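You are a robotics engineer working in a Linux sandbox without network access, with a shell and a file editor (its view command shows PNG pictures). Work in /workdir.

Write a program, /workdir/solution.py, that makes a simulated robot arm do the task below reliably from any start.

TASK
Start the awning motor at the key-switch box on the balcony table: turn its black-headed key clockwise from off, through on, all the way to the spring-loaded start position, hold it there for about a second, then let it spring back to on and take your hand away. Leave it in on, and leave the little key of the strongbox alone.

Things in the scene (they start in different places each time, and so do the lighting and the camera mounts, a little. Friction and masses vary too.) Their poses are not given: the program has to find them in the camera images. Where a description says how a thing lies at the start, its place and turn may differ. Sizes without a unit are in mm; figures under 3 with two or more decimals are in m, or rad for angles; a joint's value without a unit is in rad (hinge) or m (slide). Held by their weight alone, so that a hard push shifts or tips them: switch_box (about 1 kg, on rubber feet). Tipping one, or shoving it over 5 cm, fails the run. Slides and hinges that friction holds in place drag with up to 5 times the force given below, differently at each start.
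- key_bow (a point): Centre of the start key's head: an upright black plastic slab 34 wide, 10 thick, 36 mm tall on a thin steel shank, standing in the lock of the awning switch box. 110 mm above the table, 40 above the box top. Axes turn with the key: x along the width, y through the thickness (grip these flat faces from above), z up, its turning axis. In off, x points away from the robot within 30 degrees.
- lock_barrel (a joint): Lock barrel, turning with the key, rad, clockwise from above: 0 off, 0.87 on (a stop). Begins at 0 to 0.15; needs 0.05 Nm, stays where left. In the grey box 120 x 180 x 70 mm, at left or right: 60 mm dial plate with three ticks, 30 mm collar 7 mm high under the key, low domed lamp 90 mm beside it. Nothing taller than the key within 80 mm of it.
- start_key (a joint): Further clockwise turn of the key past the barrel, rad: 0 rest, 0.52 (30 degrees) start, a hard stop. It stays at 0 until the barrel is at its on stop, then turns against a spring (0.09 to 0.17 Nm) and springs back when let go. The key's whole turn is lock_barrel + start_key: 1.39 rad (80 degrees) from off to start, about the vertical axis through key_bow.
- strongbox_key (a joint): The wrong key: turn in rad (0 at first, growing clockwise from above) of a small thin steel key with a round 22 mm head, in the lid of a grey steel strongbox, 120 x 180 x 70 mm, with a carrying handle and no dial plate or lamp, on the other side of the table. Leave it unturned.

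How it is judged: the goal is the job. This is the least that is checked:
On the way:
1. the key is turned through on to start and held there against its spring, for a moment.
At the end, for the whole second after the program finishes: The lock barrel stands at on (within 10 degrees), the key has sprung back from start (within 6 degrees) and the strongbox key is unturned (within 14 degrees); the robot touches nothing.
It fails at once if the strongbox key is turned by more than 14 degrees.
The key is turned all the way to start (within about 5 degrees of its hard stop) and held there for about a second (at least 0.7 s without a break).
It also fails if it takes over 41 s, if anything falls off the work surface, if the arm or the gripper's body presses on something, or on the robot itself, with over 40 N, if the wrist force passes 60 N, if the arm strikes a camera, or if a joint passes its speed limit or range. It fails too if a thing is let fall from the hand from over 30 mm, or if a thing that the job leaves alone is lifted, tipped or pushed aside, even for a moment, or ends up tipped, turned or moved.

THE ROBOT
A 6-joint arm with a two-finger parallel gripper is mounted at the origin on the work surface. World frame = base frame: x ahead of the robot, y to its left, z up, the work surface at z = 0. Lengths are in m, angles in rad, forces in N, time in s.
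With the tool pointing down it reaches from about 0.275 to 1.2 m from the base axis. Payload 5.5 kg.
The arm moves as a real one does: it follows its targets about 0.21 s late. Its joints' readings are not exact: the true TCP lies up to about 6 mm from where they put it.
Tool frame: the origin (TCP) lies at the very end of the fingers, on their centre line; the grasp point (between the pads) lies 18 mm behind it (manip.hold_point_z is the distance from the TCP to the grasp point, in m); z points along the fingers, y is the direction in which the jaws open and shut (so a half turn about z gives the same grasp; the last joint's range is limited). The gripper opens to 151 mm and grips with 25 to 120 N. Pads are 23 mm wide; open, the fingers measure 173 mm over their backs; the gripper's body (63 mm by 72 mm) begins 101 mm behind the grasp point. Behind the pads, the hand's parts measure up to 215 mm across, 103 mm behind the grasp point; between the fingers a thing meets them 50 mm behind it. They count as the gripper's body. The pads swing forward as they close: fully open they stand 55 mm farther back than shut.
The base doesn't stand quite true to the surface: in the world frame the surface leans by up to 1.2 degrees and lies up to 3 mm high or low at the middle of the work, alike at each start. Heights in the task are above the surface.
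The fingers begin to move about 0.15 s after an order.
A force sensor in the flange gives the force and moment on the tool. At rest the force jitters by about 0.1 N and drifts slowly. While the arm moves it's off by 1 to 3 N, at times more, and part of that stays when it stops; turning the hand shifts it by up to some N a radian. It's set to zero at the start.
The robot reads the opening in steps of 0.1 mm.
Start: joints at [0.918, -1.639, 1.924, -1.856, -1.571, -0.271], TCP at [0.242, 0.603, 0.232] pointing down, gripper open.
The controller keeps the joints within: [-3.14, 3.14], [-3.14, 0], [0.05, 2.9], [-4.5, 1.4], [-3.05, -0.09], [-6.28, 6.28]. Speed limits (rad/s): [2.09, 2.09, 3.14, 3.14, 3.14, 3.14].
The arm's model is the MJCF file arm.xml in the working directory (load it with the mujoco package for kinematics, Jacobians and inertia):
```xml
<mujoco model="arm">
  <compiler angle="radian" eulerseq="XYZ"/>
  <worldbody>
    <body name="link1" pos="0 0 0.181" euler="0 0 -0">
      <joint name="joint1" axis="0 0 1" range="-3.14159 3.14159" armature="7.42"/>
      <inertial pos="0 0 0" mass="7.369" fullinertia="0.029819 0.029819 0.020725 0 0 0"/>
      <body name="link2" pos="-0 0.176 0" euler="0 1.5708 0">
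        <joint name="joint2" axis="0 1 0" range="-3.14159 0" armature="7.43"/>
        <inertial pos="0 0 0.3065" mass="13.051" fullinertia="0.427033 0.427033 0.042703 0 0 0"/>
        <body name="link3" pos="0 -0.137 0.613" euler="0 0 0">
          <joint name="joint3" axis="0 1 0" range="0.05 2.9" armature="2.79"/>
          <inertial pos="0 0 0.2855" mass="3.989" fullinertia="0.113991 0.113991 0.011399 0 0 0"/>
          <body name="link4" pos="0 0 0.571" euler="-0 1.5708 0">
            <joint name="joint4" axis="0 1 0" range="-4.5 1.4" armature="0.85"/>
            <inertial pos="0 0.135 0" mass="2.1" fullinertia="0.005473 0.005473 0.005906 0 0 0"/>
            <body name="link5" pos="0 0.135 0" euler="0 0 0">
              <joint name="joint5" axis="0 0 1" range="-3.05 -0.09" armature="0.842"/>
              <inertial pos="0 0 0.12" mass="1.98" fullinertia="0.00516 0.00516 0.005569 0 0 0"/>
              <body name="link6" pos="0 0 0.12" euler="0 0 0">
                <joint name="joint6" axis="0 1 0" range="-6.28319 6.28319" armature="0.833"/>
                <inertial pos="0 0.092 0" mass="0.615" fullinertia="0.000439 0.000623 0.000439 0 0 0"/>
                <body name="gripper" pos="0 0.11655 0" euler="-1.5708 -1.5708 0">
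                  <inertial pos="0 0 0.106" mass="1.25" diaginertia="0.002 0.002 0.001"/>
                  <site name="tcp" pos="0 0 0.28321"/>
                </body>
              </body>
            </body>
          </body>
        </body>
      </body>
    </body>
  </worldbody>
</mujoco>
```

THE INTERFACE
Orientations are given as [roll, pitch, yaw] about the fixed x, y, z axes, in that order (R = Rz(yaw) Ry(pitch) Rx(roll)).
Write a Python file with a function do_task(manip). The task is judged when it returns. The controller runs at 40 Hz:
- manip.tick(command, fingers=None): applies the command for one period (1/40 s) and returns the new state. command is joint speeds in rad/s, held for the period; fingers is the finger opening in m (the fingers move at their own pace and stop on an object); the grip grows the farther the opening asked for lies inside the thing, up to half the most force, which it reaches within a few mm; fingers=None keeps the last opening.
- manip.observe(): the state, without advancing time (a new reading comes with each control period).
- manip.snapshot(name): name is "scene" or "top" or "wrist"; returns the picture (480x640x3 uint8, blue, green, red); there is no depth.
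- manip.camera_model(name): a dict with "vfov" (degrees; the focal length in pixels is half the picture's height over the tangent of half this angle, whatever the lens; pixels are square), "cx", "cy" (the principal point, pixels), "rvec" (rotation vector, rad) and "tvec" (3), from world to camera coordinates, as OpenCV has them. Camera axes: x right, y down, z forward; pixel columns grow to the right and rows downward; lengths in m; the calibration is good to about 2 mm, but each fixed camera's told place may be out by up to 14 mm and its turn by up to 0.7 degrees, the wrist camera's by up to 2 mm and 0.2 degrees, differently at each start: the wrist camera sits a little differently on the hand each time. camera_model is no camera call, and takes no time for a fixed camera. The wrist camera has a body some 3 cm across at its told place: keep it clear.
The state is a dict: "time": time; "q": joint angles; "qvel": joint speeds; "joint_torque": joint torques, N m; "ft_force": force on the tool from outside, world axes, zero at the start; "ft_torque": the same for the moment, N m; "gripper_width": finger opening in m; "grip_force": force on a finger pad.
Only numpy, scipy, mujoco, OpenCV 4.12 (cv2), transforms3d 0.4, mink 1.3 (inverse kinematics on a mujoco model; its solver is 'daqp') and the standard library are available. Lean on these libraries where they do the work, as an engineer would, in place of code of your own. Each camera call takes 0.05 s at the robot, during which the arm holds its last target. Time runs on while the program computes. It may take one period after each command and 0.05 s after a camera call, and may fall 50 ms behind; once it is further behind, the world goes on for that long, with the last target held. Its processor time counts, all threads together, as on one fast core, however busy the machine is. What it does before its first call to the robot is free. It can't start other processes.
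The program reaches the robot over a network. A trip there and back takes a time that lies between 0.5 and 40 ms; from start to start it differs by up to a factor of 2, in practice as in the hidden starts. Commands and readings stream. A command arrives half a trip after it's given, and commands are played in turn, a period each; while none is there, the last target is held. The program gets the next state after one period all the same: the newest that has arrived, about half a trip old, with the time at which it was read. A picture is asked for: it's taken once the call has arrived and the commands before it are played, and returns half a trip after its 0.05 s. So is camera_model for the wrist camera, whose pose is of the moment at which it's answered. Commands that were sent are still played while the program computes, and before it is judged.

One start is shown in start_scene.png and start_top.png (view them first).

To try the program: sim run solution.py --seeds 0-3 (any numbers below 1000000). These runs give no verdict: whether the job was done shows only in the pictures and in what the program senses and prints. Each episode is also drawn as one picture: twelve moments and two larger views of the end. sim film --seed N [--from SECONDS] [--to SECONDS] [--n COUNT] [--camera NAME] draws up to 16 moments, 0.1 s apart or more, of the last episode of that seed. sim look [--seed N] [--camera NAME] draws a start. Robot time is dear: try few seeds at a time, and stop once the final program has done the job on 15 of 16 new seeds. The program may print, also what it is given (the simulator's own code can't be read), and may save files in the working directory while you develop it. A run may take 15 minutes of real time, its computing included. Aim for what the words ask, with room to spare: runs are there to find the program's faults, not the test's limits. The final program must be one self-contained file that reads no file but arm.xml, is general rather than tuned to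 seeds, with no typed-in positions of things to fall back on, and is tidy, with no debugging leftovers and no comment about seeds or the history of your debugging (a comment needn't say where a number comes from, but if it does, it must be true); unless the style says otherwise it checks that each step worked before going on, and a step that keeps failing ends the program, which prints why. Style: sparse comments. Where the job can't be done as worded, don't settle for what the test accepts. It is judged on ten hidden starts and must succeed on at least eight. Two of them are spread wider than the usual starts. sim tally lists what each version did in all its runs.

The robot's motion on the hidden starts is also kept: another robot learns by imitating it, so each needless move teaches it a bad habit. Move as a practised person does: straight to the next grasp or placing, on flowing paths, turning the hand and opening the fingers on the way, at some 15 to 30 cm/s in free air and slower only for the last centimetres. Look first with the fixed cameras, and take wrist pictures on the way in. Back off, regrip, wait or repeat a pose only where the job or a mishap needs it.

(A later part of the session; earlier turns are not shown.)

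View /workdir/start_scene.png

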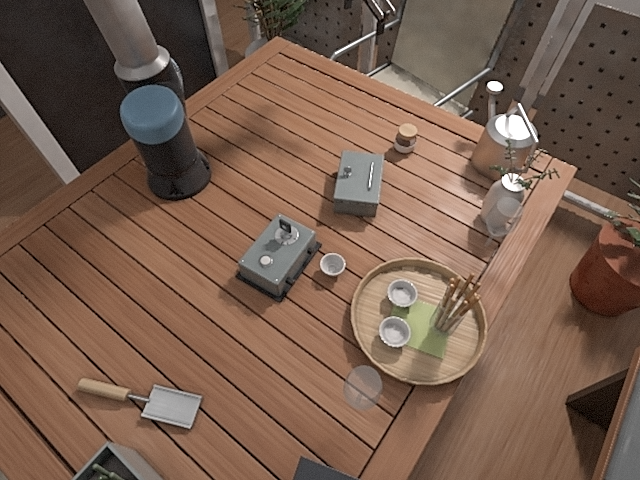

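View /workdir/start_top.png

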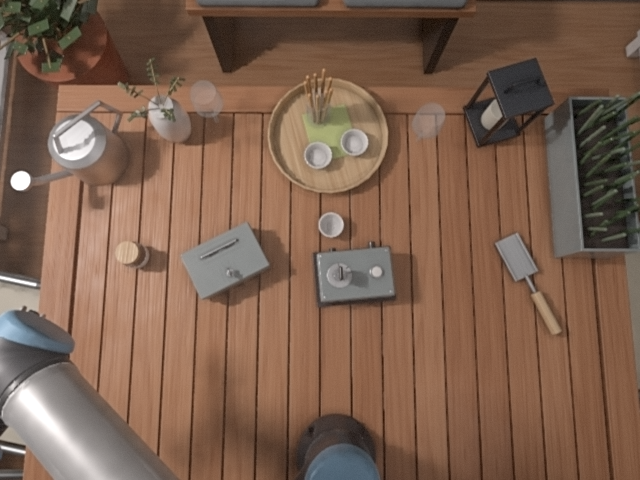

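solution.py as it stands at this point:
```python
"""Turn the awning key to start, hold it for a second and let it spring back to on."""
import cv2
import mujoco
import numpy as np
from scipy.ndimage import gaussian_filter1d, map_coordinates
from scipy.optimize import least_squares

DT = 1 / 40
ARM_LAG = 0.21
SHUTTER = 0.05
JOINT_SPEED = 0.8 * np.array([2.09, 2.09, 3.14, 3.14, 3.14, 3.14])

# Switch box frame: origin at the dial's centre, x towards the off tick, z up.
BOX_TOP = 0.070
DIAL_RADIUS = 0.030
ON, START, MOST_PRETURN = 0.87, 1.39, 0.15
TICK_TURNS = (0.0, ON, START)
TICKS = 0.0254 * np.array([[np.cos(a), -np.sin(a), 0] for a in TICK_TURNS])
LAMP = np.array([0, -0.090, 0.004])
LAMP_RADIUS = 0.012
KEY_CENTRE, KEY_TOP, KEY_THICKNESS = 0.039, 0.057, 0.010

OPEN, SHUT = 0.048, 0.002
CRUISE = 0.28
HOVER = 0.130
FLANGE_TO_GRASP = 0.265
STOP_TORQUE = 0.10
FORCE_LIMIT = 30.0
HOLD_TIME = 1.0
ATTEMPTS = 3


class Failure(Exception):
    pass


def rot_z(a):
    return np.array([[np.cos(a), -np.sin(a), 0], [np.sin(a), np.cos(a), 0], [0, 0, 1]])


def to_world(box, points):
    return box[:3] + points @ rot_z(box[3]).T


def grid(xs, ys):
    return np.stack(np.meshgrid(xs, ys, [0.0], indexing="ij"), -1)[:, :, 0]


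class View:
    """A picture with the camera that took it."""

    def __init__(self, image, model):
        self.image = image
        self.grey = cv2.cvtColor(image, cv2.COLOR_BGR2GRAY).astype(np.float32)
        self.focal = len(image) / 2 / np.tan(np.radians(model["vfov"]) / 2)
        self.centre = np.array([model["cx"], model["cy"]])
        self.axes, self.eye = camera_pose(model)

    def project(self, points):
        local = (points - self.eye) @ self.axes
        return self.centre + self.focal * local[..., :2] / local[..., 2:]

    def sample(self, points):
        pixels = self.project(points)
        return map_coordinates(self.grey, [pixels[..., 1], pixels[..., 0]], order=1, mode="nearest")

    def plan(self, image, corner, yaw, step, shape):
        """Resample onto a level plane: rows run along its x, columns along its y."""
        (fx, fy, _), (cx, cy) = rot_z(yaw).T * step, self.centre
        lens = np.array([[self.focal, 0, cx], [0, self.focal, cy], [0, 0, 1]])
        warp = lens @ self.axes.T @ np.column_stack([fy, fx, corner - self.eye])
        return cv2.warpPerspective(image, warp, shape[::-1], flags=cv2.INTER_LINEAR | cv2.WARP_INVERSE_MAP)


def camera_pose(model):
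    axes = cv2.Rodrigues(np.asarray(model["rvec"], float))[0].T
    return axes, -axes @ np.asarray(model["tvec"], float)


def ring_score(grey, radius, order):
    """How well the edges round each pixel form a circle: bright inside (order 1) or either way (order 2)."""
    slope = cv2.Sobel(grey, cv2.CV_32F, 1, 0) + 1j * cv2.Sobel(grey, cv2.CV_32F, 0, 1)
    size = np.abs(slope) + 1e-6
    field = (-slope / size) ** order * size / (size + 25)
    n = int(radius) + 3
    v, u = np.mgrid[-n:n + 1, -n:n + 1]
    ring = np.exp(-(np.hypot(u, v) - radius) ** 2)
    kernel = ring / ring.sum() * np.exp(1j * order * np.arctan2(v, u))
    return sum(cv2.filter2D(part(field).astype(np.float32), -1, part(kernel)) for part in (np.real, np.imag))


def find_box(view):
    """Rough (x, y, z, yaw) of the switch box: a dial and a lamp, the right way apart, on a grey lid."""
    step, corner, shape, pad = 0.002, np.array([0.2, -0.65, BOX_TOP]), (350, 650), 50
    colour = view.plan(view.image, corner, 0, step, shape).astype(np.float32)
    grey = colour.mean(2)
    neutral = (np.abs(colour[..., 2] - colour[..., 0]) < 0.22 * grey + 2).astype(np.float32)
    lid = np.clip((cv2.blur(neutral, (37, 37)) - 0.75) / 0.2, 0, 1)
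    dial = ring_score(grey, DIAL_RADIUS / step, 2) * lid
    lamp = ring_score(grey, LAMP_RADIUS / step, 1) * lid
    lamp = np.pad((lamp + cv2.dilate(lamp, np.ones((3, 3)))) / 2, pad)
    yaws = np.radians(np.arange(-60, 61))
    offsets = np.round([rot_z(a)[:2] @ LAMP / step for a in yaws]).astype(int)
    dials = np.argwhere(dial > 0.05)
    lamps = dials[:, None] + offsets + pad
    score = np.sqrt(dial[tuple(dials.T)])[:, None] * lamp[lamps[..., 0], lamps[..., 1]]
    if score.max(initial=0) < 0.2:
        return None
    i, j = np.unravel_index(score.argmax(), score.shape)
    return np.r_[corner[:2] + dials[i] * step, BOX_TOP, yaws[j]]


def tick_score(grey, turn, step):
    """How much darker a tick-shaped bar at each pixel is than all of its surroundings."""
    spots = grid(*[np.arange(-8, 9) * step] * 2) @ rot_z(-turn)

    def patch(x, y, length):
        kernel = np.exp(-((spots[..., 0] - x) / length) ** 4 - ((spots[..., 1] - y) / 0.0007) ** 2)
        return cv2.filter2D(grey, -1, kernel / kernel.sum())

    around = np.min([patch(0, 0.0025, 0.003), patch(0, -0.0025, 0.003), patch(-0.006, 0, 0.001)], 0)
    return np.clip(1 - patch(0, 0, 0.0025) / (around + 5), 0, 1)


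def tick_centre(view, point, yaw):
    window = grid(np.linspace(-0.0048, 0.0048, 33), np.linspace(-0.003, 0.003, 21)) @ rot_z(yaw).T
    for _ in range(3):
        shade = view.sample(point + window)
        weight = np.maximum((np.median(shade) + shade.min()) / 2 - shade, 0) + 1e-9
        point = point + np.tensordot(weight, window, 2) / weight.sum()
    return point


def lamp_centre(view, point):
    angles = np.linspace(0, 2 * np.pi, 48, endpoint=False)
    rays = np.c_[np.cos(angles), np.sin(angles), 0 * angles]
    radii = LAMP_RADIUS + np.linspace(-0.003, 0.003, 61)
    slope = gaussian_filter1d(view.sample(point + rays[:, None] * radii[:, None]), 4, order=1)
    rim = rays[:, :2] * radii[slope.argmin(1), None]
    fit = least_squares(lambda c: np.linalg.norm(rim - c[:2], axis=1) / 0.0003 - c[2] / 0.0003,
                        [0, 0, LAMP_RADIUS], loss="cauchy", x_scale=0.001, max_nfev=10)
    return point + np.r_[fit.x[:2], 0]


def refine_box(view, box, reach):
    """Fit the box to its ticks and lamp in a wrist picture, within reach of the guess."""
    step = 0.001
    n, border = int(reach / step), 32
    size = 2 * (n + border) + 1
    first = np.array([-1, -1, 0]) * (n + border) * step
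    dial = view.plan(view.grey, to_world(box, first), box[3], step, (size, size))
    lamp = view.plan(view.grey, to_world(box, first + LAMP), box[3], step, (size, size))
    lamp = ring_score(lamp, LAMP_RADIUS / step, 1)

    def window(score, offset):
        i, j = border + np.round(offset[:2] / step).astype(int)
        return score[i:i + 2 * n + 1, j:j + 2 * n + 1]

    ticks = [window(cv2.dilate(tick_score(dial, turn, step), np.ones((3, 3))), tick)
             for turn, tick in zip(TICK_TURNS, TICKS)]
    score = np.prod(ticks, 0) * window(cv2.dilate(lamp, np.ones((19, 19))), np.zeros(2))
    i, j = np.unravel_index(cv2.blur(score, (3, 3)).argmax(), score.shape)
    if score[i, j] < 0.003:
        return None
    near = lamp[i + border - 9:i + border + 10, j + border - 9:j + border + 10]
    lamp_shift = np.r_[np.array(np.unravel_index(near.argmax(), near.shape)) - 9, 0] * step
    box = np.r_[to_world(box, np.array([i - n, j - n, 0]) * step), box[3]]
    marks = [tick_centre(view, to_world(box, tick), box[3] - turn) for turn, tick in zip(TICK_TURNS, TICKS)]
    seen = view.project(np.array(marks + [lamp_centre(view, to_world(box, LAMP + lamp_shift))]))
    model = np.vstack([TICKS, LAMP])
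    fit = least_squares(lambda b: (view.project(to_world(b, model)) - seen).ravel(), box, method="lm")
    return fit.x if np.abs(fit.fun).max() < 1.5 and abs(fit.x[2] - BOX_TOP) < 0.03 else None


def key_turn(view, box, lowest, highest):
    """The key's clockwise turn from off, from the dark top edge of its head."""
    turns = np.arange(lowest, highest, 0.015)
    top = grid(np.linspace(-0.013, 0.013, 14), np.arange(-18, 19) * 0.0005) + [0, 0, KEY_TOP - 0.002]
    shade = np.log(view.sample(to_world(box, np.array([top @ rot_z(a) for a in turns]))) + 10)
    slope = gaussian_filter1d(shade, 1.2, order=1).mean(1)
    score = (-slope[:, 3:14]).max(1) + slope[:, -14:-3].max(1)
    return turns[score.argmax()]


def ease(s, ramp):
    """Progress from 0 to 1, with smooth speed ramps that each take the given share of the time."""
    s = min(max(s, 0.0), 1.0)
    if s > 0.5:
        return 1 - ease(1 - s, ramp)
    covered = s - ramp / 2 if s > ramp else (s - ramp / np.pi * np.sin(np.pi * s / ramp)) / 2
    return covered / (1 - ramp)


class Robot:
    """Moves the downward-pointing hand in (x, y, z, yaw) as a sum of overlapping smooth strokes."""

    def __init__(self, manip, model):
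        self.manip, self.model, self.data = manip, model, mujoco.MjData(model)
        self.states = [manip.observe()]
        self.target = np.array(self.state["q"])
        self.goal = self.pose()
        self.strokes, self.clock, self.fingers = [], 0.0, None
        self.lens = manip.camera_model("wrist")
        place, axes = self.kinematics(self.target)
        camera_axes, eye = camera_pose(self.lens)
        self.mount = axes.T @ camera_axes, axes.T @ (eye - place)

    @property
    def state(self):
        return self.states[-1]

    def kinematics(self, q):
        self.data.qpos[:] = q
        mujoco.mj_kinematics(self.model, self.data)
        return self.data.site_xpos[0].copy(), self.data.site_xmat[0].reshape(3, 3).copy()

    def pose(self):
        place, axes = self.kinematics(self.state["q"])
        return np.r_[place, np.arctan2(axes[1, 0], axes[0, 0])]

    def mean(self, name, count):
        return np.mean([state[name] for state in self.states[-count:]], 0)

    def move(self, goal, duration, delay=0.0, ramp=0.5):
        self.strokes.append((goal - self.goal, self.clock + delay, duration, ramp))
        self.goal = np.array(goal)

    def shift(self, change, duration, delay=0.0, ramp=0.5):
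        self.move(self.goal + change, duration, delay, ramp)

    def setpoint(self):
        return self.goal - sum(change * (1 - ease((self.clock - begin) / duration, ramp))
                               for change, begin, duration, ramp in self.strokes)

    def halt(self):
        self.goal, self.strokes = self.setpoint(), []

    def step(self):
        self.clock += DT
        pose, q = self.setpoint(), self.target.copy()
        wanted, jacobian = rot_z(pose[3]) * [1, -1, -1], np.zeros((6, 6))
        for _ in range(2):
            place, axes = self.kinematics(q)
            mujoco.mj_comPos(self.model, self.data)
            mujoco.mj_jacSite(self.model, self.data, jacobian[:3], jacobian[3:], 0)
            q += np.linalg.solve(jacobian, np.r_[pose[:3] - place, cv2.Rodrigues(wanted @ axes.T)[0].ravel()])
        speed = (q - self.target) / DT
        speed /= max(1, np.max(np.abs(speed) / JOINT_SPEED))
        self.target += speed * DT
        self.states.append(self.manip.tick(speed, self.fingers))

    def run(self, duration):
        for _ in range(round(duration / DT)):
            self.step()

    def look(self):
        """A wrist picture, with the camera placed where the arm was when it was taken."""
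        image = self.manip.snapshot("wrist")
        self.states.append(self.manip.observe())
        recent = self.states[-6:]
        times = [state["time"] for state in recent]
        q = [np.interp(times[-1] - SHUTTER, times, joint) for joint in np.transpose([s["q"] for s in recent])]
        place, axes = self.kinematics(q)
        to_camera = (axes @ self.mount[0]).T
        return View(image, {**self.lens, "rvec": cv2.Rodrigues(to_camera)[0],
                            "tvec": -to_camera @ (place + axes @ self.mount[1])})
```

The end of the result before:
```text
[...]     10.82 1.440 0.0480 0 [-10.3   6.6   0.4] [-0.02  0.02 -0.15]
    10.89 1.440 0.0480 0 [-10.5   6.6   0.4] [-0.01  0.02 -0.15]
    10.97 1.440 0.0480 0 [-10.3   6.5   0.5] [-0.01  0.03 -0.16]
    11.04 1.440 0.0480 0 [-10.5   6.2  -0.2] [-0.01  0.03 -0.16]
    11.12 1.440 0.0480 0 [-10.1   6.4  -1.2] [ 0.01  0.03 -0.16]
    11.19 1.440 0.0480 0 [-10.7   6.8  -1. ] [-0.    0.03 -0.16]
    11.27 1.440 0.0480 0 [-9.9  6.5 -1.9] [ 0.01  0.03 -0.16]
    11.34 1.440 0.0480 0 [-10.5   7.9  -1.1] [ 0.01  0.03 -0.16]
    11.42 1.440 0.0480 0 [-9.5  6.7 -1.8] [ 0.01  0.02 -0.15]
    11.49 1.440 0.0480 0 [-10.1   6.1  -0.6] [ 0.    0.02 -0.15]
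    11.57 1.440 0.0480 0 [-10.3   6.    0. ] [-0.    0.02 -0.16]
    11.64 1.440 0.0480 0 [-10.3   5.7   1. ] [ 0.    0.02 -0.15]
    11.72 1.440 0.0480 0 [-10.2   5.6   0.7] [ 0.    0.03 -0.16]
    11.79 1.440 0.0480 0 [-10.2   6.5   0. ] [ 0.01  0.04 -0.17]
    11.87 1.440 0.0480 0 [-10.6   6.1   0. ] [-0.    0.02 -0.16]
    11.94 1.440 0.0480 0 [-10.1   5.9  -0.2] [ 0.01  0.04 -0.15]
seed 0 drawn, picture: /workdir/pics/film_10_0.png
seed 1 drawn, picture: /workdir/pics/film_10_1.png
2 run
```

```bash
cd /workdir; python - <<'E'
s=open('solution.py').read()
s=s.replace('''OPEN, SHUT = 0.048, 0.002
CRUISE = 0.28
HOVER = 0.130
FLANGE_TO_GRASP = 0.265
STOP_TORQUE = 0.10
FORCE_LIMIT = 30.0
HOLD_TIME = 1.0
''','''OPEN, NARROW, SHUT = 0.048, 0.024, 0.002
CRUISE = 0.28
HOVER = 0.135
FLANGE_TO_GRASP = 0.265
CREEP, STOP_TORQUE = 0.07, 0.12
HOLD_TIME = 1.0
''').replace("ARM_LAG = 0.21\n","FINGER_LAG = 0.15\n")
s=s.replace('''    def halt(self):
        self.goal, self.strokes = self.setpoint(), []
''','''    def halt(self):
        self.goal, self.strokes = self.setpoint(), []

    def ticks(self, duration):
        for tick in range(round(duration / DT)):
            self.step()
            yield tick * DT
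''').replace('''        for _ in range(round(duration / DT)):
            self.step()
''','''        for _ in self.ticks(duration):
            pass
''')
s+='''

def survey(manip):
    for camera in ("top", "scene"):
        box = find_box(View(manip.snapshot(camera), manip.camera_model(camera)))
        if box is not None:
            return box
    raise Failure("no switch box in the fixed cameras' pictures")


def travel(robot, box):
    """Fly to above the key and begin to sink; returns with the hand still moving."""
    above = box + [0, 0, HOVER, -MOST_PRETURN / 2]
    duration = np.linalg.norm((above - robot.goal)[:3]) / CRUISE + 0.6
    robot.fingers = OPEN
    robot.move(above, duration, ramp=0.6 / duration)
    robot.shift([0, 0, -0.045, 0], 0.9, delay=duration - 0.45)
    robot.run(duration)


def locate(view, guess):
    box = refine_box(view, guess, 0.05)
    if box is None and (guess := find_box(view)) is not None:
        box = refine_box(view, guess, 0.02)
    if box is None:
        raise Failure("the dial is not in the wrist picture")
    return box


def descend(robot, box, turn):
    """Bring the pads round the key's head, checking the aim once more on the way."""
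    height = KEY_CENTRE - robot.manip.hold_point_z + 0.002
    change = box + [0, 0, height, -turn] - robot.goal
    aligning = max(0.55, abs(change[3]), np.linalg.norm(change[:2]) / 0.08)
    robot.shift(change * [1, 1, 0, 1], aligning)
    robot.shift(change * [0, 0, 1, 0], 1.15, delay=aligning - 0.45)
    robot.run(aligning)
    box = refine_box(robot.look(), box, 0.008)
    if box is None:
        raise Failure("lost sight of the dial on the way down")
    robot.move(box + [0, 0, height, -turn], 0.45)
    free = robot.mean("ft_force", 12)[2]
    for elapsed in robot.ticks(0.7):
        robot.fingers = OPEN if elapsed < 0.3 else NARROW
        if robot.mean("ft_force", 2)[2] - free > 10:
            robot.move(robot.pose() + [0, 0, 0.005, 0], 0.15)
            robot.run(0.15)
            raise Failure("the fingers landed on something")
    return box


def grip(robot):
    """Close on the key; returns the wrist's moment reading from before the touch."""
    for elapsed in robot.ticks(0.3):
        robot.fingers = np.interp(elapsed, [0, 0.275], [NARROW, SHUT])
    free = robot.mean("ft_torque", 4)
    for _ in robot.ticks(0.6):
        if robot.state["grip_force"] > 40:
            break
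    check_grip(robot)
    return free


def check_grip(robot):
    if robot.state["grip_force"] < 20 or abs(robot.state["gripper_width"] - KEY_THICKNESS) > 0.006:
        raise Failure("the key's head is not flat between the pads")


def comply(robot, free):
    """Give way sideways. The moment tells the side force better than the force reading, which drifts in a turn."""
    moment = robot.mean("ft_torque", 2) - free
    force = np.array([-moment[1], moment[0]]) / FLANGE_TO_GRASP
    size = np.linalg.norm(force)
    if size > 25:
        raise Failure("too much side force on the key")
    if size > 1.5:
        robot.goal[:2] += force / size * min(size - 1.5, 6) * 0.0005 * DT


def turn_to_start(robot, box, free):
    """Turn briskly to just short of the stop, and creep on until the torque jumps."""
    sweep = box[3] - START + 0.025 - robot.goal[3]
    duration = 0.5 + 0.8 * abs(sweep)
    robot.shift([0, 0, 0, sweep], duration)
    robot.shift([0, 0, 0, -CREEP * 3], 3, delay=duration - 0.25, ramp=0.05)
    spring = np.inf
    for _ in robot.ticks(duration + 3):
        comply(robot, free)
        check_grip(robot)
        yaw = robot.pose()[3]
        if box[3] - yaw > START - 0.15:
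            spring = min(spring, robot.mean("ft_torque", 4)[2])
            if robot.state["ft_torque"][2] > spring + STOP_TORQUE:
                robot.halt()
                robot.shift([0, 0, 0, yaw - robot.goal[3]], 3 * DT)
                return
    raise Failure("the stop at start was not felt")


def hold(robot, free):
    for _ in robot.ticks(HOLD_TIME - FINGER_LAG):
        comply(robot, free)
        check_grip(robot)


def withdraw(robot, box):
    """Open, so that the key can spring back between the fingers, and lift clear."""
    robot.halt()
    robot.fingers = OPEN
    for _ in robot.ticks(1.0):
        if robot.state["gripper_width"] > 0.016:
            break
    else:
        raise Failure("the fingers do not open")
    robot.move(np.r_[robot.goal[:2], box[2] + HOVER, robot.goal[3]], 0.9)
    robot.run(1.15)


def check_on(robot, box):
    view = robot.look()
    turn = key_turn(view, locate(view, box), -0.1, START + 0.1)
    if abs(turn - ON) > 0.15:
        raise Failure(f"the key stands {np.degrees(turn):.0f} degrees from off, not at on")
    print(f"Done: the key was held at start and now stands at on, {np.degrees(turn):.0f} degrees from off.")


def start_motor(manip, model):
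    box = survey(manip)
    robot = Robot(manip, model)
    travel(robot, box)
    most_turn = MOST_PRETURN + 0.02
    for attempt in range(1, ATTEMPTS + 1):
        try:
            view = robot.look()
            box = locate(view, box)
            box = descend(robot, box, key_turn(view, box, 0, most_turn))
            most_turn = ON + 0.1
            free = grip(robot)
            turn_to_start(robot, box, free)
            hold(robot, free)
            withdraw(robot, box)
            return check_on(robot, box)
        except Failure as reason:
            print(f"Attempt {attempt}: {reason}.")
            withdraw(robot, box)
    raise Failure(f"{ATTEMPTS} attempts failed")


def do_task(manip):
    model = mujoco.MjModel.from_xml_path("arm.xml")
    try:
        start_motor(manip, model)
    except Failure as reason:
        print(f"Stopped: {reason}.")
'''
open('solution.py','w').write(s)
E
cat > dev_tail.py <<'E'

import pickle,time
_do,_look,_ref,_kt,_tts,_wd,_gr=do_task,Robot.look,refine_box,key_turn,turn_to_start,withdraw,grip
G={'P':[],'B':[],'K':[]}
def look(self):
    G['r']=self;v=_look(self);G['P'].append(v.__dict__);return v
Robot.look=look
def refine_box(v,b,r):
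    o=_ref(v,b,r);G['B'].append((b,o));return o
def key_turn(*a):
    k=_kt(*a);G['K'].append(round(k,3));return k
def grip(r):
    G['free']=_gr(r);G['i0']=len(r.states);return G['free']
def turn_to_start(r,b,f):
    _tts(r,b,f);G['i1']=len(r.states);G['b']=b
def withdraw(r,b):
    G['i2']=len(r.states);_wd(r,b)
def do_task(m):
    _do(m);r=G.pop('r');S=r.states;G['S']=S
    G['X']=X=np.array([np.r_[s['time'],(k:=r.kinematics(s['q']))[0],np.arctan2(k[1][1,0],k[1][0,0])] for s in S])
    pickle.dump(G,open('d/r%d.pkl'%(time.time()*1000),'wb'))
    B=G['B'];f=lambda a,b:None if a is None or b is None else ((a-b)*1e3).round(1).tolist()
    print('box',B[0][1].round(3),'coarse',f(B[0][1],B[0][0]),'2nd',f(B[1][1],B[0][1]),'end',f(B[-1][1],B[1][1]),'key',np.array(G['K']))
    i0,i1,i2=G['i0'],G['i1'],G['i2'];turn=G['b'][3]-X[:,4];M=np.array([s['ft_torque'] for s in S]);z=X[turn>START-.087,0][0]
    print('stop %.3f hold %.3f..%.3f zone->stop %.2f s; Mz over free: turning %.2f peak %.2f end %.2f; side Nm max %.2f end %.2f; gave'%(turn[i1-1],turn[i1:i2].min(),turn[i1:i2].max(),X[i1,0]-z,M[i0:i1-5,2].max()-G['free'][2],M[i1:i2,2].max()-M[i2+20,2],M[i2-1,2]-M[i2+20,2],np.linalg.norm((M[i0:i2]-G['free'])[:,:2],axis=1).max(),np.linalg.norm((M[i2-1]-M[i2+20])[:2])),((X[i2,1:3]-X[i0,1:3])*1e3).round(1))
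E
cat solution.py dev_tail.py > dev.py; sim run dev.py --seeds 0-5
```

```text
seed 0: ran (9.87 s, 0.11 s of it while the program computed)
  peaks (forces smoothed over 0.04 s; joint_speed as a share of its limit): {'wrist_N': 9.32, 'joint_speed': 0.49}
  printed:
    Done: the key was held at start and now stands at on, 50 degrees from off.
    box [0.633 0.347 0.068 0.358] coarse [-7.1, 0.5, -2.1, -9.0] 2nd [-0.4, 0.3, 0.7, -1.6] end [0.2, 2.2, -0.6, 1.2] key [0.15  0.875]
    stop 1.401 hold 1.400..1.407 zone->stop 0.58 s; Mz over free: turning 0.16 peak 0.48 end 0.28; side Nm max 1.86 end 0.50; gave [0.1 1.2]
seed 1: ran (11.33 s, 0.07 s of it while the program computed)
  peaks (forces smoothed over 0.04 s; joint_speed as a share of its limit): {'wrist_N': 8.87, 'joint_speed': 0.49}
  printed:
    Done: the key was held at start and now stands at on, 49 degrees from off.
    box [ 0.509 -0.274  0.08   0.263] coarse [12.8, -22.3, 10.3, 18.4] 2nd [-0.5, -0.4, -1.1, 0.4] end [1.8, 0.5, -1.1, 2.2] key [0.12 0.86]
    stop 1.403 hold 1.403..1.409 zone->stop 0.60 s; Mz over free: turning 0.13 peak 0.49 end 0.28; side Nm max 1.27 end 0.28; gave [0.2 0.4]
seed 2: ran (9.57 s, 0.05 s of it while the program computed)
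  peaks (forces smoothed over 0.04 s; joint_speed as a share of its limit): {'wrist_N': 8.94, 'joint_speed': 0.49}
  printed:
    Done: the key was held at start and now stands at on, 49 degrees from off.
    box [ 0.554  0.301  0.068 -0.178] coarse [-11.6, -2.8, -1.6, -3.3] 2nd [0.7, 0.2, 2.0, -7.6] end [0.4, 2.6, -1.9, 7.4] key [0.12 0.86]
    stop 1.391 hold 1.391..1.398 zone->stop 0.45 s; Mz over free: turning 0.21 peak 0.50 end 0.29; side Nm max 1.64 end 0.20; gave [0.5 0.9]
seed 3: ran (11.27 s, 0.06 s of it while the program computed)
  peaks (forces smoothed over 0.04 s; joint_speed as a share of its limit): {'wrist_N': 15.62, 'joint_speed': 0.49}
  printed:
    Done: the key was held at start and now stands at on, 50 degrees from off.
    box [ 0.543 -0.238  0.078  0.251] coarse [0.8, 9.9, 7.7, 6.7] 2nd [-0.3, 0.7, 0.7, 0.1] end [0.1, 0.4, -1.8, 0.9] key [0.135 0.875]
    stop 1.394 hold 1.394..1.401 zone->stop 0.50 s; Mz over free: turning 0.19 peak 0.47 end 0.25; side Nm max 3.48 end 0.27; gave [-0.6 -0.1]
seed 4: ran (9.65 s, 0.05 s of it while the program computed)
  peaks (forces smoothed over 0.04 s; joint_speed as a share of its limit): {'wrist_N': 12.19, 'joint_speed': 0.5}
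  printed:
    Done: the key was held at start and now stands at on, 50 degrees from off.
    box [0.422 0.266 0.068 0.521] coarse [10.0, 0.0, -2.1, 32.7] 2nd [-0.0, -0.3, 0.6, -2.7] end [-0.2, 0.9, 0.6, -0.6] key [0.06  0.875]
    stop 1.406 hold 1.406..1.413 zone->stop 0.65 s; Mz over free: turning 0.20 peak 0.55 end 0.35; side Nm max 2.42 end 0.22; gave [-0.5  0.2]
seed 5: ran (10.77 s, 0.05 s of it while the program computed)
  peaks (forces smoothed over 0.04 s; joint_speed as a share of its limit): {'wrist_N': 15.85, 'joint_speed': 0.5}
  printed:
    Done: the key was held at start and now stands at on, 50 degrees from off.
    box [ 0.453 -0.102  0.074 -0.04 ] coarse [7.2, -3.9, 3.7, 30.2] 2nd [-0.2, 0.5, 0.1, 1.8] end [-2.1, -1.4, 0.2, 1.5] key [0.075 0.875]
    stop 1.400 hold 1.400..1.407 zone->stop 0.58 s; Mz over free: turning 0.06 peak 0.48 end 0.27; side Nm max 3.25 end 0.42; gave [-1.8 -1.2]
seed 0 drawn, picture: /workdir/pics/film_16_0.png
seed 1 drawn, picture: /workdir/pics/film_16_1.png
seed 2 drawn, picture: /workdir/pics/film_16_2.png
seed 3 drawn, picture: /workdir/pics/film_16_3.png
seed 4 drawn, picture: /workdir/pics/film_16_4.png
seed 5 drawn, picture: /workdir/pics/film_16_5.png
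6 run
```

View /workdir/pics/film_16_5.png

```bash
cd /workdir; cat > t7.py <<'E'
import pickle,glob,numpy as np
np.set_printoptions(precision=2,suppress=True,linewidth=200)
R=[pickle.load(open(f,'rb')) for f in sorted(glob.glob('d/r*.pkl'))]
G=[g for g in R if abs(g['b'][0]-.453)<.003][0];X=G['X'];S=G['S'];b=G['b']
for i in range(90,len(S)-3,3):
    v=(X[i+2,1:]-X[i-1,1:])/(X[i+2,0]-X[i-1,0]);s=S[i]
    print('%.2f'%X[i,0],((X[i,1:4]-b[:3])*1e3).round(1),'%.3f'%(b[3]-X[i,4]),'v %.3f'%np.linalg.norm(v[:3]),'%.4f %.0f'%(s['gripper_width'],s['grip_force']),s['ft_force']-S[G['i0']-16]['ft_force'],s['ft_torque']-G['free'])
E
python t7.py
```

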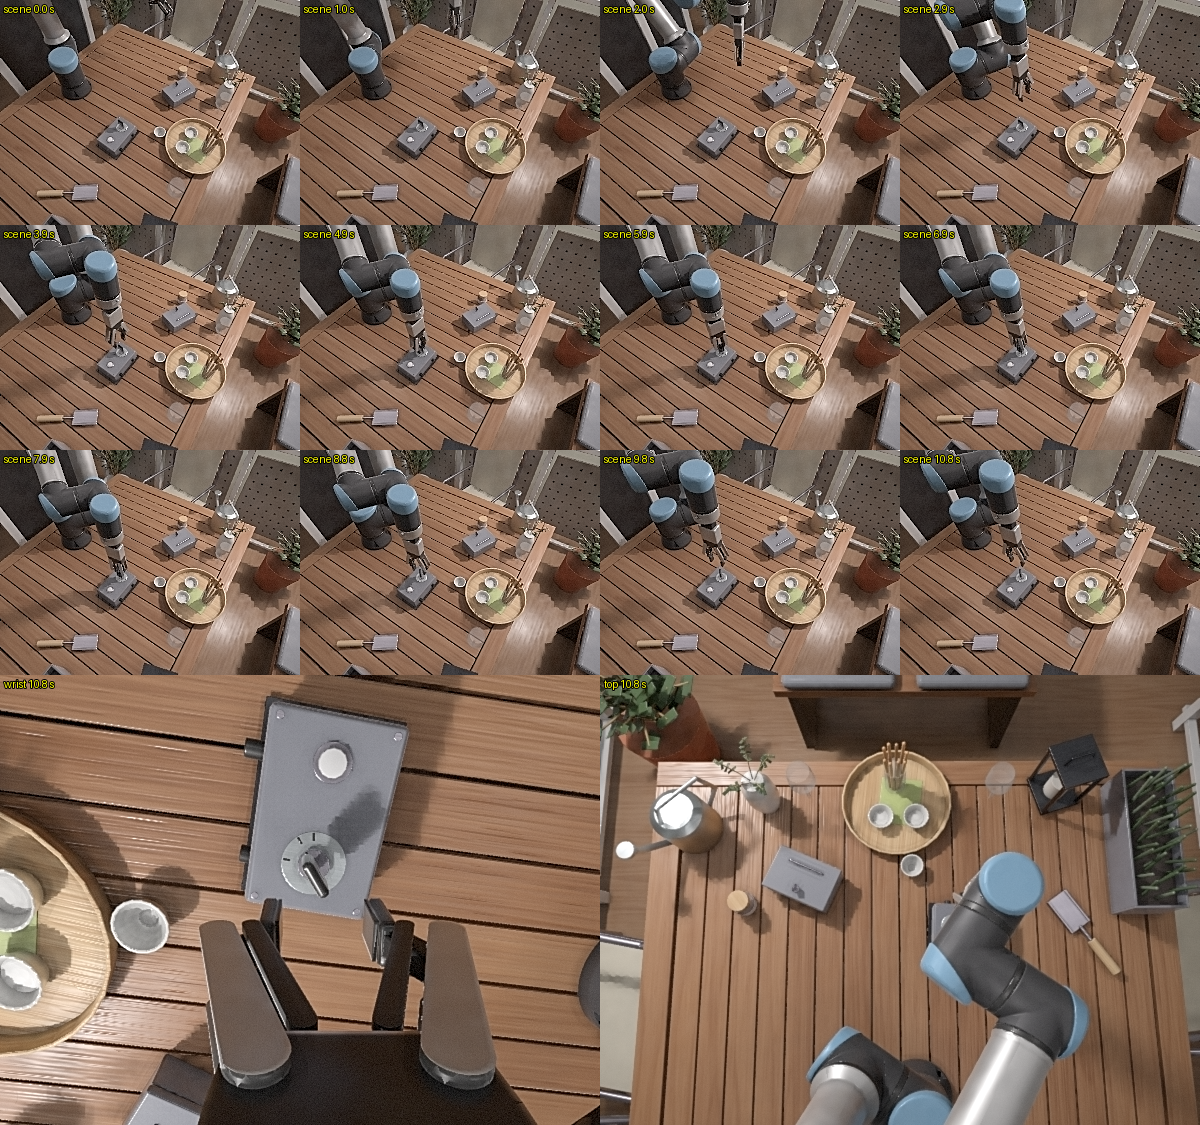

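```text
2.37 [-73.3 237.4 140.3] -0.338 v 0.279 0.0480 0 [-2.17  1.   -0.06] [0.09 0.08 0.06]
2.44 [-67.5 217.4 139.5] -0.299 v 0.279 0.0480 0 [-1.45 -0.09 -0.1 ] [0.08 0.05 0.05]
2.52 [-61.7 197.3 138.7] -0.261 v 0.279 0.0480 0 [-1.12  0.45 -0.27] [0.08 0.06 0.05]
2.59 [-55.8 177.2 137.9] -0.223 v 0.279 0.0480 0 [-0.67  0.97  1.05] [0.08 0.06 0.04]
2.67 [-50.  157.1 137.2] -0.184 v 0.279 0.0480 0 [0.24 1.1  1.01] [0.06 0.01 0.02]
2.74 [-44.2 137.  136.4] -0.146 v 0.279 0.0480 0 [-0.2   1.42  0.08] [0.07 0.03 0.03]
2.82 [-38.3 116.9 135.7] -0.108 v 0.279 0.0480 0 [ 0.51 -0.08  0.81] [0.04 0.01 0.02]
2.89 [-32.5  96.9 134.9] -0.070 v 0.275 0.0480 0 [ 0.29 -0.28 -0.76] [ 0.01 -0.02  0.01]
2.97 [-26.9  77.3 134.2] -0.032 v 0.261 0.0480 0 [ 1.22 -0.97  0.46] [-0.04 -0.04 -0.  ]
3.04 [-21.8  59.  133.5] 0.002 v 0.236 0.0480 0 [ 0.31 -0.59 -0.69] [-0.09 -0.01  0.02]
3.12 [-17.3  42.8 132.5] 0.033 v 0.200 0.0480 0 [-0.37 -1.78  0.14] [-0.16 -0.04  0.  ]
3.19 [-13.6  29.5 130.8] 0.058 v 0.158 0.0480 0 [ 0.54 -2.15  1.22] [-0.18 -0.07  0.  ]
3.27 [-10.9  19.3 128. ] 0.077 v 0.120 0.0480 0 [-0.82 -0.64  1.34] [-0.17 -0.03  0.  ]
3.38 [ -8.4   9.8 120.9] 0.095 v 0.089 0.0480 0 [ 0.28 -0.87  0.6 ] [-0.12 -0.06 -0.01]
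3.46 [ -7.8   6.8 116.1] 0.101 v 0.065 0.0480 0 [-0.93 -0.99 -0.36] [-0.08 -0.02 -0.01]
3.53 [ -7.3   5.1 111.6] 0.104 v 0.070 0.0480 0 [-0.32 -0.63  0.34] [-0.04 -0.   -0.01]
3.61 [ -6.9   4.1 106.2] 0.104 v 0.077 0.0480 0 [-0.5  -0.15  0.61] [-0.01  0.02 -0.01]
3.68 [ -6.2   3.4 100.5] 0.103 v 0.076 0.0480 0 [0.17 0.01 0.26] [ 0.02  0.01 -0.01]
3.76 [-5.1  2.6 95.1] 0.099 v 0.072 0.0480 0 [-0.4  -0.92 -0.05] [-0.02  0.04  0.02]
3.83 [-3.7  1.8 90. ] 0.093 v 0.069 0.0480 0 [ 0.23 -1.11 -0.58] [-0.03 -0.01  0.01]
3.91 [-2.3  0.9 85.2] 0.088 v 0.070 0.0480 0 [ 0.15 -0.32 -0.24] [-0.02 -0.03 -0.  ]
4.03 [-0.8  0.1 77.2] 0.081 v 0.064 0.0480 0 [ 0.93 -0.72  0.06] [-0.01 -0.04 -0.  ]
4.10 [-0.3 -0.2 72.7] 0.079 v 0.061 0.0480 0 [-0.18 -0.39  0.92] [ 0.   -0.02 -0.01]
4.17 [ 0.1 -0.4 67.8] 0.078 v 0.077 0.0480 0 [-0.14 -0.81  1.21] [-0.01 -0.01 -0.  ]
4.25 [ 0.3 -0.5 61.6] 0.077 v 0.091 0.0480 0 [0.34 0.24 1.09] [ 0.   -0.01  0.  ]
4.33 [ 0.3 -0.5 54.6] 0.077 v 0.096 0.0480 0 [ 0.42 -0.29  0.94] [ 0.   -0.03 -0.02]
4.40 [ 0.2 -0.3 47.4] 0.076 v 0.093 0.0480 0 [ 1.14 -0.46  0.8 ] [ 0.01 -0.02 -0.01]
4.47 [ 0.2 -0.2 40.7] 0.076 v 0.082 0.0480 0 [-0.16  0.93  0.01] [ 0.02 -0.01 -0.01]
4.55 [ 0.1 -0.1 34.9] 0.075 v 0.066 0.0390 0 [-0.32 -1.09 -0.17] [-0.03 -0.02  0.01]
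4.62 [-0.  -0.  30.4] 0.075 v 0.048 0.0270 0 [ 1.   0.1 -0.2] [ 0.01 -0.04 -0.02]
4.70 [-0.1  0.  27.2] 0.075 v 0.030 0.0240 0 [ 0.05 -0.64  0.14] [-0.   -0.02 -0.01]
4.78 [-0.1  0.  25.3] 0.075 v 0.018 0.0240 0 [-0.36 -0.49  0.03] [-0.01 -0.03 -0.02]
4.85 [-0.1  0.  24.2] 0.075 v 0.010 0.0240 0 [-0.13 -0.21 -0.23] [-0.01 -0.02 -0.  ]
4.92 [-0.   0.  23.6] 0.075 v 0.005 0.0228 0 [-0.16 -0.23 -0.11] [-0.01 -0.01  0.  ]
5.00 [-0.   0.  23.3] 0.075 v 0.003 0.0170 0 [-0.18 -0.25  0.31] [ 0.01  0.01 -0.  ]
5.08 [ 0.1  0.2 23.2] 0.075 v 0.006 0.0110 5 [0.46 9.86 8.59] [ 3.52 -0.19  0.  ]
5.15 [ 0.5  0.1 23.6] 0.075 v 0.002 0.0078 59 [-3.33  8.23 14.14] [ 2.95  1.35 -0.  ]
5.22 [ 0.4  0.1 23.6] 0.075 v 0.000 0.0078 59 [-3.15  7.62 13.86] [2.8  1.24 0.  ]
5.30 [ 0.4  0.2 23.6] 0.075 v 0.001 0.0078 59 [-2.54  7.12 13.36] [2.65 1.21 0.02]
5.38 [ 0.4  0.2 23.6] 0.078 v 0.001 0.0078 59 [-2.72  6.44 13.03] [2.35 1.07 0.03]
5.45 [ 0.3  0.3 23.6] 0.087 v 0.001 0.0078 59 [-1.59  4.94 11.35] [1.9  0.84 0.02]
5.53 [ 0.3  0.4 23.6] 0.105 v 0.001 0.0078 59 [-1.13  3.42 10.61] [1.37 0.61 0.03]
5.60 [ 0.2  0.5 23.6] 0.136 v 0.001 0.0078 59 [0.24 1.55 9.11] [0.75 0.34 0.05]
5.67 [ 0.2  0.5 23.6] 0.183 v 0.001 0.0078 59 [ 0.01 -0.6   7.61] [0.11 0.1  0.04]
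5.75 [ 0.1  0.6 23.7] 0.246 v 0.001 0.0078 59 [ 0.84 -0.89  7.39] [-0.47 -0.05  0.04]
5.83 [ 0.1  0.6 23.7] 0.326 v 0.001 0.0078 59 [ 0.49 -3.7   7.96] [-1.   -0.1   0.04]
5.90 [ 0.1  0.5 23.7] 0.422 v 0.001 0.0078 59 [ 0.36 -5.12  6.42] [-1.48 -0.08  0.01]
5.97 [ 0.   0.4 23.7] 0.530 v 0.002 0.0078 59 [ 0.28 -6.45  5.94] [-1.9   0.07 -0.  ]
6.05 [-0.   0.2 23.7] 0.645 v 0.002 0.0078 59 [ 0.52 -8.14  5.68] [-2.26  0.33 -0.03]
6.12 [-0.1  0.1 23.7] 0.764 v 0.002 0.0078 59 [-1.59 -7.62  6.07] [-2.41  0.74 -0.02]
6.20 [-0.2 -0.1 23.7] 0.880 v 0.002 0.0078 60 [-3.29 -8.99  7.11] [-2.38  1.13  0.01]
6.28 [-0.2 -0.2 23.7] 0.989 v 0.003 0.0078 60 [-4.16 -7.6   7.65] [-2.22  1.47 -0.  ]
6.35 [-0.3 -0.4 23.6] 1.086 v 0.002 0.0078 60 [-3.92 -8.54  8.48] [-1.95  1.74 -0.01]
6.42 [-0.4 -0.5 23.6] 1.169 v 0.002 0.0078 60 [-4.72 -6.9   9.12] [-1.62  1.92  0.02]
6.50 [-0.5 -0.7 23.6] 1.235 v 0.002 0.0078 60 [-3.98 -6.78 10.08] [-1.31  1.91 -0.01]
6.58 [-0.7 -0.8 23.6] 1.285 v 0.002 0.0078 60 [-4.71 -6.32 10.62] [-1.03  1.85 -0.  ]
6.65 [-0.8 -0.9 23.6] 1.320 v 0.002 0.0078 60 [-3.5  -5.34 10.75] [-0.75  1.6  -0.02]
6.72 [-0.9 -0.9 23.6] 1.345 v 0.002 0.0078 60 [-3.86 -5.28 10.84] [-0.46  1.28 -0.02]
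6.80 [-1.  -1.  23.6] 1.361 v 0.002 0.0078 60 [-2.89 -4.35  9.88] [-0.25  0.91 -0.01]
6.88 [-1.1 -1.  23.6] 1.372 v 0.001 0.0078 60 [-1.67 -3.3   9.41] [-0.07  0.59 -0.02]
6.95 [-1.2 -1.1 23.7] 1.381 v 0.001 0.0078 60 [-0.77 -2.8   8.79] [ 0.05  0.3  -0.01]
7.03 [-1.3 -1.1 23.7] 1.388 v 0.001 0.0078 60 [-0.5  -3.25  8.33] [0.1  0.12 0.  ]
7.10 [-1.3 -1.1 23.7] 1.394 v 0.000 0.0078 60 [-0.29 -3.17  8.38] [ 0.13  0.01 -0.01]
7.17 [-1.3 -1.1 23.7] 1.400 v 0.000 0.0078 60 [-0.46 -3.34  8.51] [ 0.12 -0.05  0.13]
7.25 [-1.3 -1.1 23.7] 1.405 v 0.000 0.0078 60 [-0.25 -3.74  8.82] [ 0.09 -0.08  0.26]
7.33 [-1.3 -1.1 23.7] 1.406 v 0.000 0.0078 60 [-0.13 -3.46  8.53] [ 0.08 -0.1   0.27]
7.40 [-1.3 -1.1 23.7] 1.404 v 0.000 0.0078 60 [-0.1  -3.59  8.55] [ 0.1  -0.11  0.19]
7.47 [-1.3 -1.1 23.7] 1.402 v 0.000 0.0078 60 [-0.18 -3.43  8.06] [ 0.11 -0.1   0.16]
7.55 [-1.3 -1.1 23.7] 1.401 v 0.000 0.0078 60 [-0.31 -3.18  7.95] [ 0.12 -0.11  0.12]
7.62 [-1.3 -1.1 23.7] 1.401 v 0.000 0.0078 60 [-0.24 -3.23  7.97] [ 0.12 -0.11  0.11]
7.70 [-1.3 -1.1 23.7] 1.400 v 0.000 0.0078 60 [-0.17 -3.39  8.01] [ 0.13 -0.12  0.1 ]
7.78 [-1.3 -1.1 23.7] 1.400 v 0.000 0.0078 60 [-0.4  -3.41  8.27] [ 0.14 -0.12  0.09]
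7.85 [-1.3 -1.1 23.7] 1.400 v 0.000 0.0078 60 [-0.15 -3.21  7.87] [ 0.13 -0.11  0.09]
7.92 [-1.3 -1.1 23.7] 1.400 v 0.000 0.0078 60 [-0.18 -3.38  8.04] [ 0.13 -0.11  0.1 ]
8.00 [-1.3 -1.1 23.7] 1.400 v 0.000 0.0078 60 [-0.2  -3.22  8.1 ] [ 0.13 -0.11  0.09]
8.07 [-1.3 -1.1 23.7] 1.400 v 0.000 0.0078 60 [-0.14 -3.27  8.32] [ 0.13 -0.11  0.09]
8.15 [-1.3 -1.1 23.7] 1.400 v 0.001 0.0078 60 [-0.16 -3.45  8.1 ] [ 0.14 -0.12  0.1 ]
8.22 [-1.6 -0.9 23.4] 1.400 v 0.012 0.0129 3 [ 2.62 -0.71 -0.27] [ 1.4  -1.02 -0.1 ]
8.30 [-1.9 -0.5 23. ] 1.400 v 0.003 0.0247 1 [ 0.49 -1.94 -0.65] [ 0.91 -0.26 -0.15]
8.38 [-2.  -0.8 23. ] 1.400 v 0.003 0.0367 0 [-0.07 -5.5  -0.8 ] [-0.32 -0.01 -0.19]
8.45 [-2.  -0.7 23.4] 1.400 v 0.015 0.0474 0 [ 0.13 -4.91 -0.57] [-0.3  -0.02 -0.18]
8.53 [-2.1 -0.7 25. ] 1.400 v 0.043 0.0480 0 [ 0.   -5.03 -1.48] [-0.31 -0.02 -0.18]
8.60 [-2.2 -0.7 29.2] 1.400 v 0.085 0.0480 0 [-0.26 -3.98 -1.19] [-0.3  -0.   -0.18]
8.68 [-2.1 -0.7 36.8] 1.400 v 0.134 0.0480 0 [ 0.51 -4.8  -2.16] [-0.32 -0.01 -0.19]
8.75 [-2.  -0.8 48. ] 1.400 v 0.179 0.0480 0 [ 0.84 -5.22 -1.47] [-0.3   0.04 -0.17]
8.82 [-1.7 -1.  62.3] 1.400 v 0.208 0.0480 0 [ 0.11 -4.32 -0.76] [-0.3  -0.   -0.17]
8.90 [-1.5 -1.2 78.3] 1.400 v 0.214 0.0480 0 [ 0.28 -4.93 -0.23] [-0.34  0.01 -0.19]
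8.97 [-1.3 -1.3 94.1] 1.400 v 0.196 0.0480 0 [-0.18 -5.41  0.28] [-0.31 -0.02 -0.18]
9.05 [ -1.2  -1.3 108. ] 1.400 v 0.159 0.0480 0 [-0.39 -5.04  1.  ] [-0.3  -0.   -0.17]
9.12 [ -1.3  -1.3 118.8] 1.400 v 0.112 0.0480 0 [-0.59 -3.77  1.32] [-0.27  0.   -0.17]
9.20 [ -1.4  -1.2 126. ] 1.400 v 0.069 0.0480 0 [ 0.   -5.28  0.47] [-0.3  -0.02 -0.19]
9.28 [ -1.6  -1.1 130.3] 1.400 v 0.038 0.0480 0 [-0.23 -5.28  0.53] [-0.3   0.   -0.19]
9.35 [ -1.7  -1.  132.6] 1.400 v 0.020 0.0480 0 [ 0.22 -4.86  0.45] [-0.31 -0.02 -0.18]
```

```bash
cd /workdir; python - <<'E'
s=open('solution.py').read()
s=s.replace("min(size - 1.5, 6) * 0.0005 * DT","min(size - 1.5, 12) * 0.0002 * DT").replace("size > 25","size > 35")
open('solution.py','w').write(s)
E
for s in $(seq 40 99); do sim look --seed $s --camera top >/dev/null; done; cat > t8.py <<'E'
import pickle,glob,cv2,numpy as np
s=open('solution.py').read().replace("    return np.r_[corner[:2] + dials[i] * step, BOX_TOP, yaws[j]]","    return np.r_[corner[:2] + dials[i] * step, BOX_TOP, yaws[j]],score.max(),score[np.linalg.norm(dials-dials[i],axis=1)>70].max(initial=0)")
exec(s)
D=[pickle.load(open(f,'rb')) for f in sorted(glob.glob('d/g*.pkl'))]
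o=[];S=[]
for f in sorted(glob.glob('pics/look_*')):
    v=View(cv2.imread(f),D[0]['top'][1]);b,s1,s2=find_box(v);S.append((s1,s2,*b))
    o.append(v.plan(v.image,to_world(b,np.array([-.08,-.16,0])),b[3],.0016,(100,150)))
S=np.array(S);print(np.sort(S[:,0]).round(2),np.sort(S[:,1]).round(2),S.min(0),S.max(0))
o=o[:96];cv2.imwrite('m.png',np.vstack([np.hstack(o[i:i+12]) for i in range(0,96,12)]))
E
python t8.py
```

View /workdir/m.png

```text
[0.38 0.4  0.43 0.44 0.44 0.44 0.44 0.45 0.46 0.46 0.47 0.48 0.48 0.48
 0.48 0.48 0.48 0.49 0.49 0.5  0.5  0.5  0.51 0.51 0.51 0.51 0.51 0.52
 0.52 0.52 0.53 0.53 0.53 0.54 0.54 0.54 0.55 0.55 0.56 0.56 0.56 0.57
 0.57 0.57 0.57 0.57 0.57 0.57 0.58 0.58 0.58 0.58 0.58 0.58 0.59 0.59
 0.59 0.6  0.6  0.6  0.61 0.61 0.61 0.61 0.62 0.62 0.62 0.62 0.62 0.63
 0.63 0.63 0.63 0.63 0.64 0.64 0.64 0.64 0.64 0.64 0.65 0.65 0.65 0.65
 0.65 0.65 0.66 0.66 0.66 0.66 0.69 0.69 0.7  0.7  0.7  0.72] [0.11 0.12 0.12 0.12 0.12 0.12 0.13 0.13 0.13 0.13 0.13 0.13 0.13 0.13
 0.14 0.14 0.14 0.14 0.14 0.15 0.15 0.15 0.15 0.15 0.15 0.15 0.15 0.15
 0.16 0.16 0.16 0.16 0.16 0.16 0.16 0.16 0.16 0.16 0.16 0.17 0.17 0.17
 0.17 0.17 0.17 0.17 0.17 0.17 0.17 0.17 0.17 0.17 0.17 0.17 0.18 0.18
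 0.18 0.18 0.18 0.18 0.18 0.18 0.19 0.19 0.19 0.19 0.19 0.19 0.19 0.19
 0.19 0.19 0.19 0.19 0.19 0.19 0.19 0.19 0.19 0.19 0.2  0.2  0.2  0.2
 0.2  0.2  0.2  0.21 0.21 0.21 0.21 0.21 0.21 0.21 0.22 0.23] [ 0.38312474  0.10994145  0.354      -0.326       0.07       -0.55850536] [0.7220903  0.23213691 0.67       0.418      0.07       0.87266463]
```

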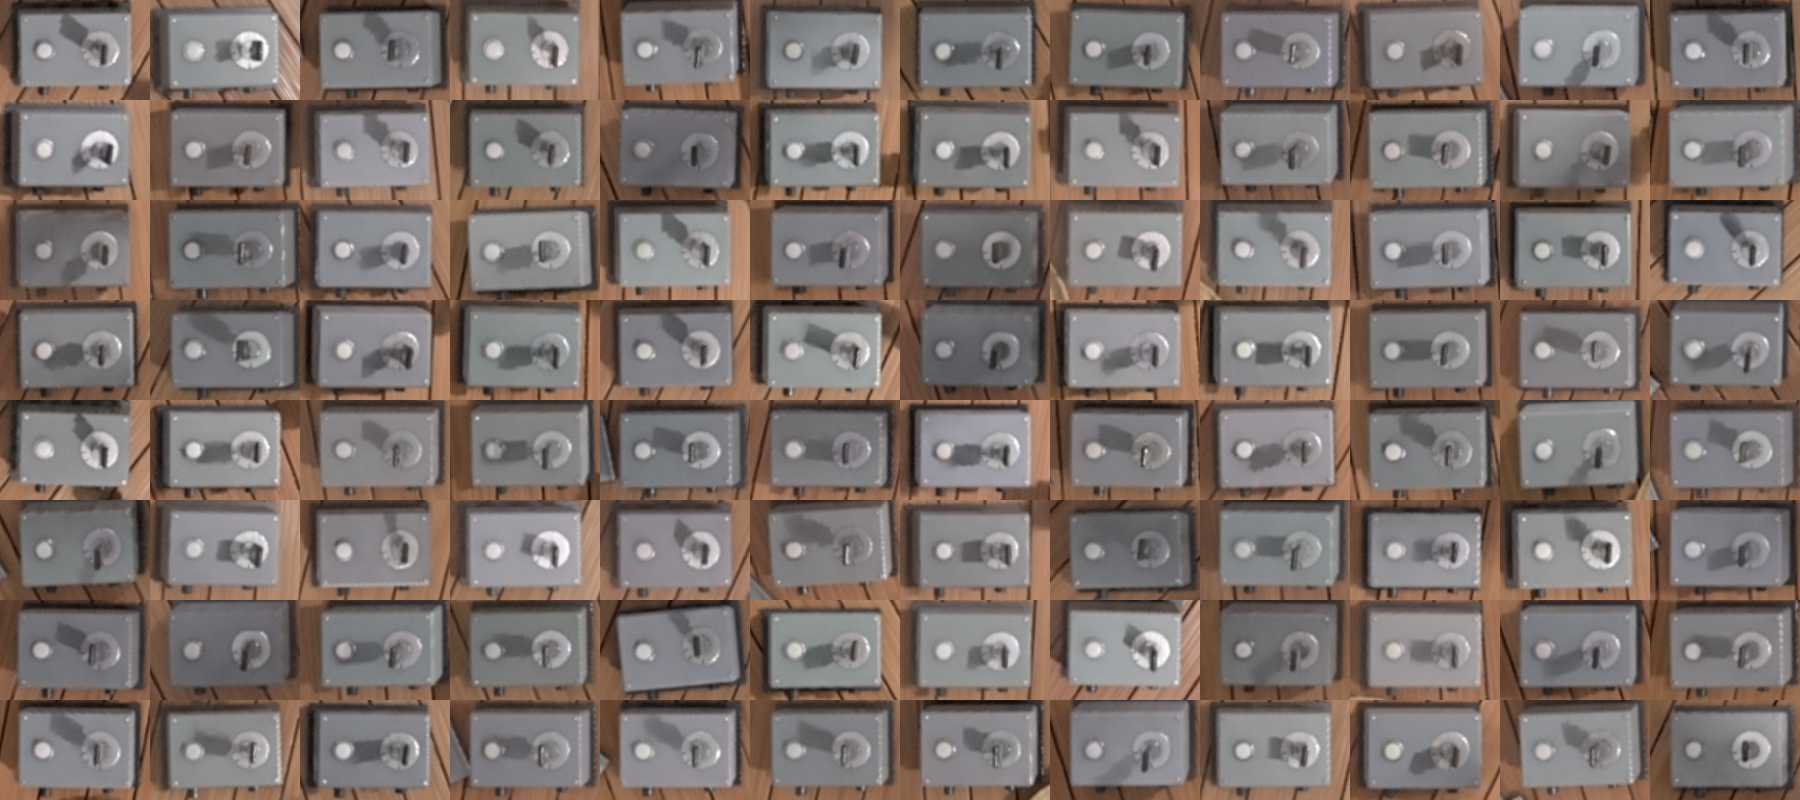

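```bash
cd /workdir; sed -i 's/initial=0) < 0.2:/initial=0) < 0.27:/' solution.py; cat >> t8.py <<'E'
import re
fs=sorted(glob.glob('pics/look_*'));sd=[int(re.findall(r'\d+',f)[0])+3 for f in fs]
print('yaw',[(sd[i],S[i,5].round(2)) for i in np.argsort(-abs(S[:,5]))[:6]]);print('bad',sd[76],sd[65],sd[27],'far',[(sd[i],S[i,2:4]) for i in list(np.argsort(-S[:,2])[:3])+list(np.argsort(-S[:,3])[:2])+[S[:,2].argmin(),S[:,3].argmin()]],'low',[sd[i] for i in np.argsort(S[:,0])[:3]])
E
python t8.py | tail -2; cat > t9.py <<'E'
import pickle,glob,numpy as np
from solution import *
R=[pickle.load(open(f,'rb')) for f in sorted(glob.glob('d/r*.pkl'))]
rng=np.random.default_rng(0)
for dy in (0,.07,.14,.2,.3):
  ok=bad=n=lo=0
  for G in R:
   for p,(g,b) in ((G['P'][0],G['B'][0]),(G['P'][-1],G['B'][-1])):
    v=View.__new__(View);v.__dict__=p
    for sg in (1,-1,1,-1):
      g=b+np.r_[rng.uniform(-.03,.03,2),rng.uniform(-.012,.012),sg*dy];o=refine_box(v,g,.05);n+=1
      if o is not None:
        good=np.abs((o-b)/[.001,.001,.003,.015]).max()<1;ok+=good;bad+=not good
        if not good:print((o-b).round(4))
      else:
        try: lo+=np.abs((locate(v,g)-b)/[.001,.001,.003,.015]).max()<1
        except Failure: pass
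  print(dy,n,ok,bad,lo)
E
python t9.py
```

```text
yaw [(44, np.float64(0.87)), (73, np.float64(0.79)), (56, np.float64(0.7)), (84, np.float64(0.61)), (55, np.float64(-0.56)), (63, np.float64(0.56))]
bad 82 72 37 far [(16, array([ 0.67 , -0.178])), (85, array([ 0.662, -0.188])), (55, array([ 0.654, -0.234])), (84, array([0.586, 0.418])), (68, array([0.496, 0.388])), (75, array([0.354, 0.212])), (35, array([ 0.398, -0.326]))] low [31, 98, 14]
0 48 48 0 0
0.07 48 48 0 0
0.14 48 48 0 0
[-0.0002 -0.001   0.0007  0.0576]
[-0.0019 -0.0024 -0.01    0.0529]
[-0.0007  0.0001 -0.0063 -0.0532]
[-0.0004 -0.0013  0.0006  0.0636]
[-0.005  -0.0032 -0.028   0.016 ]
[-0.0008 -0.0001 -0.0058 -0.0264]
[-0.0025 -0.0022 -0.012   0.0538]
[-0.0009 -0.0002 -0.0066 -0.0265]
[-0.0026 -0.0046 -0.0238  0.0278]
[-0.0026  0.0025 -0.0206  0.0358]
[-0.0011  0.0034 -0.0209  0.0429]
[-0.0011  0.0046 -0.026   0.0319]
0.2 48 1 12 35
0.3 48 0 0 48
```

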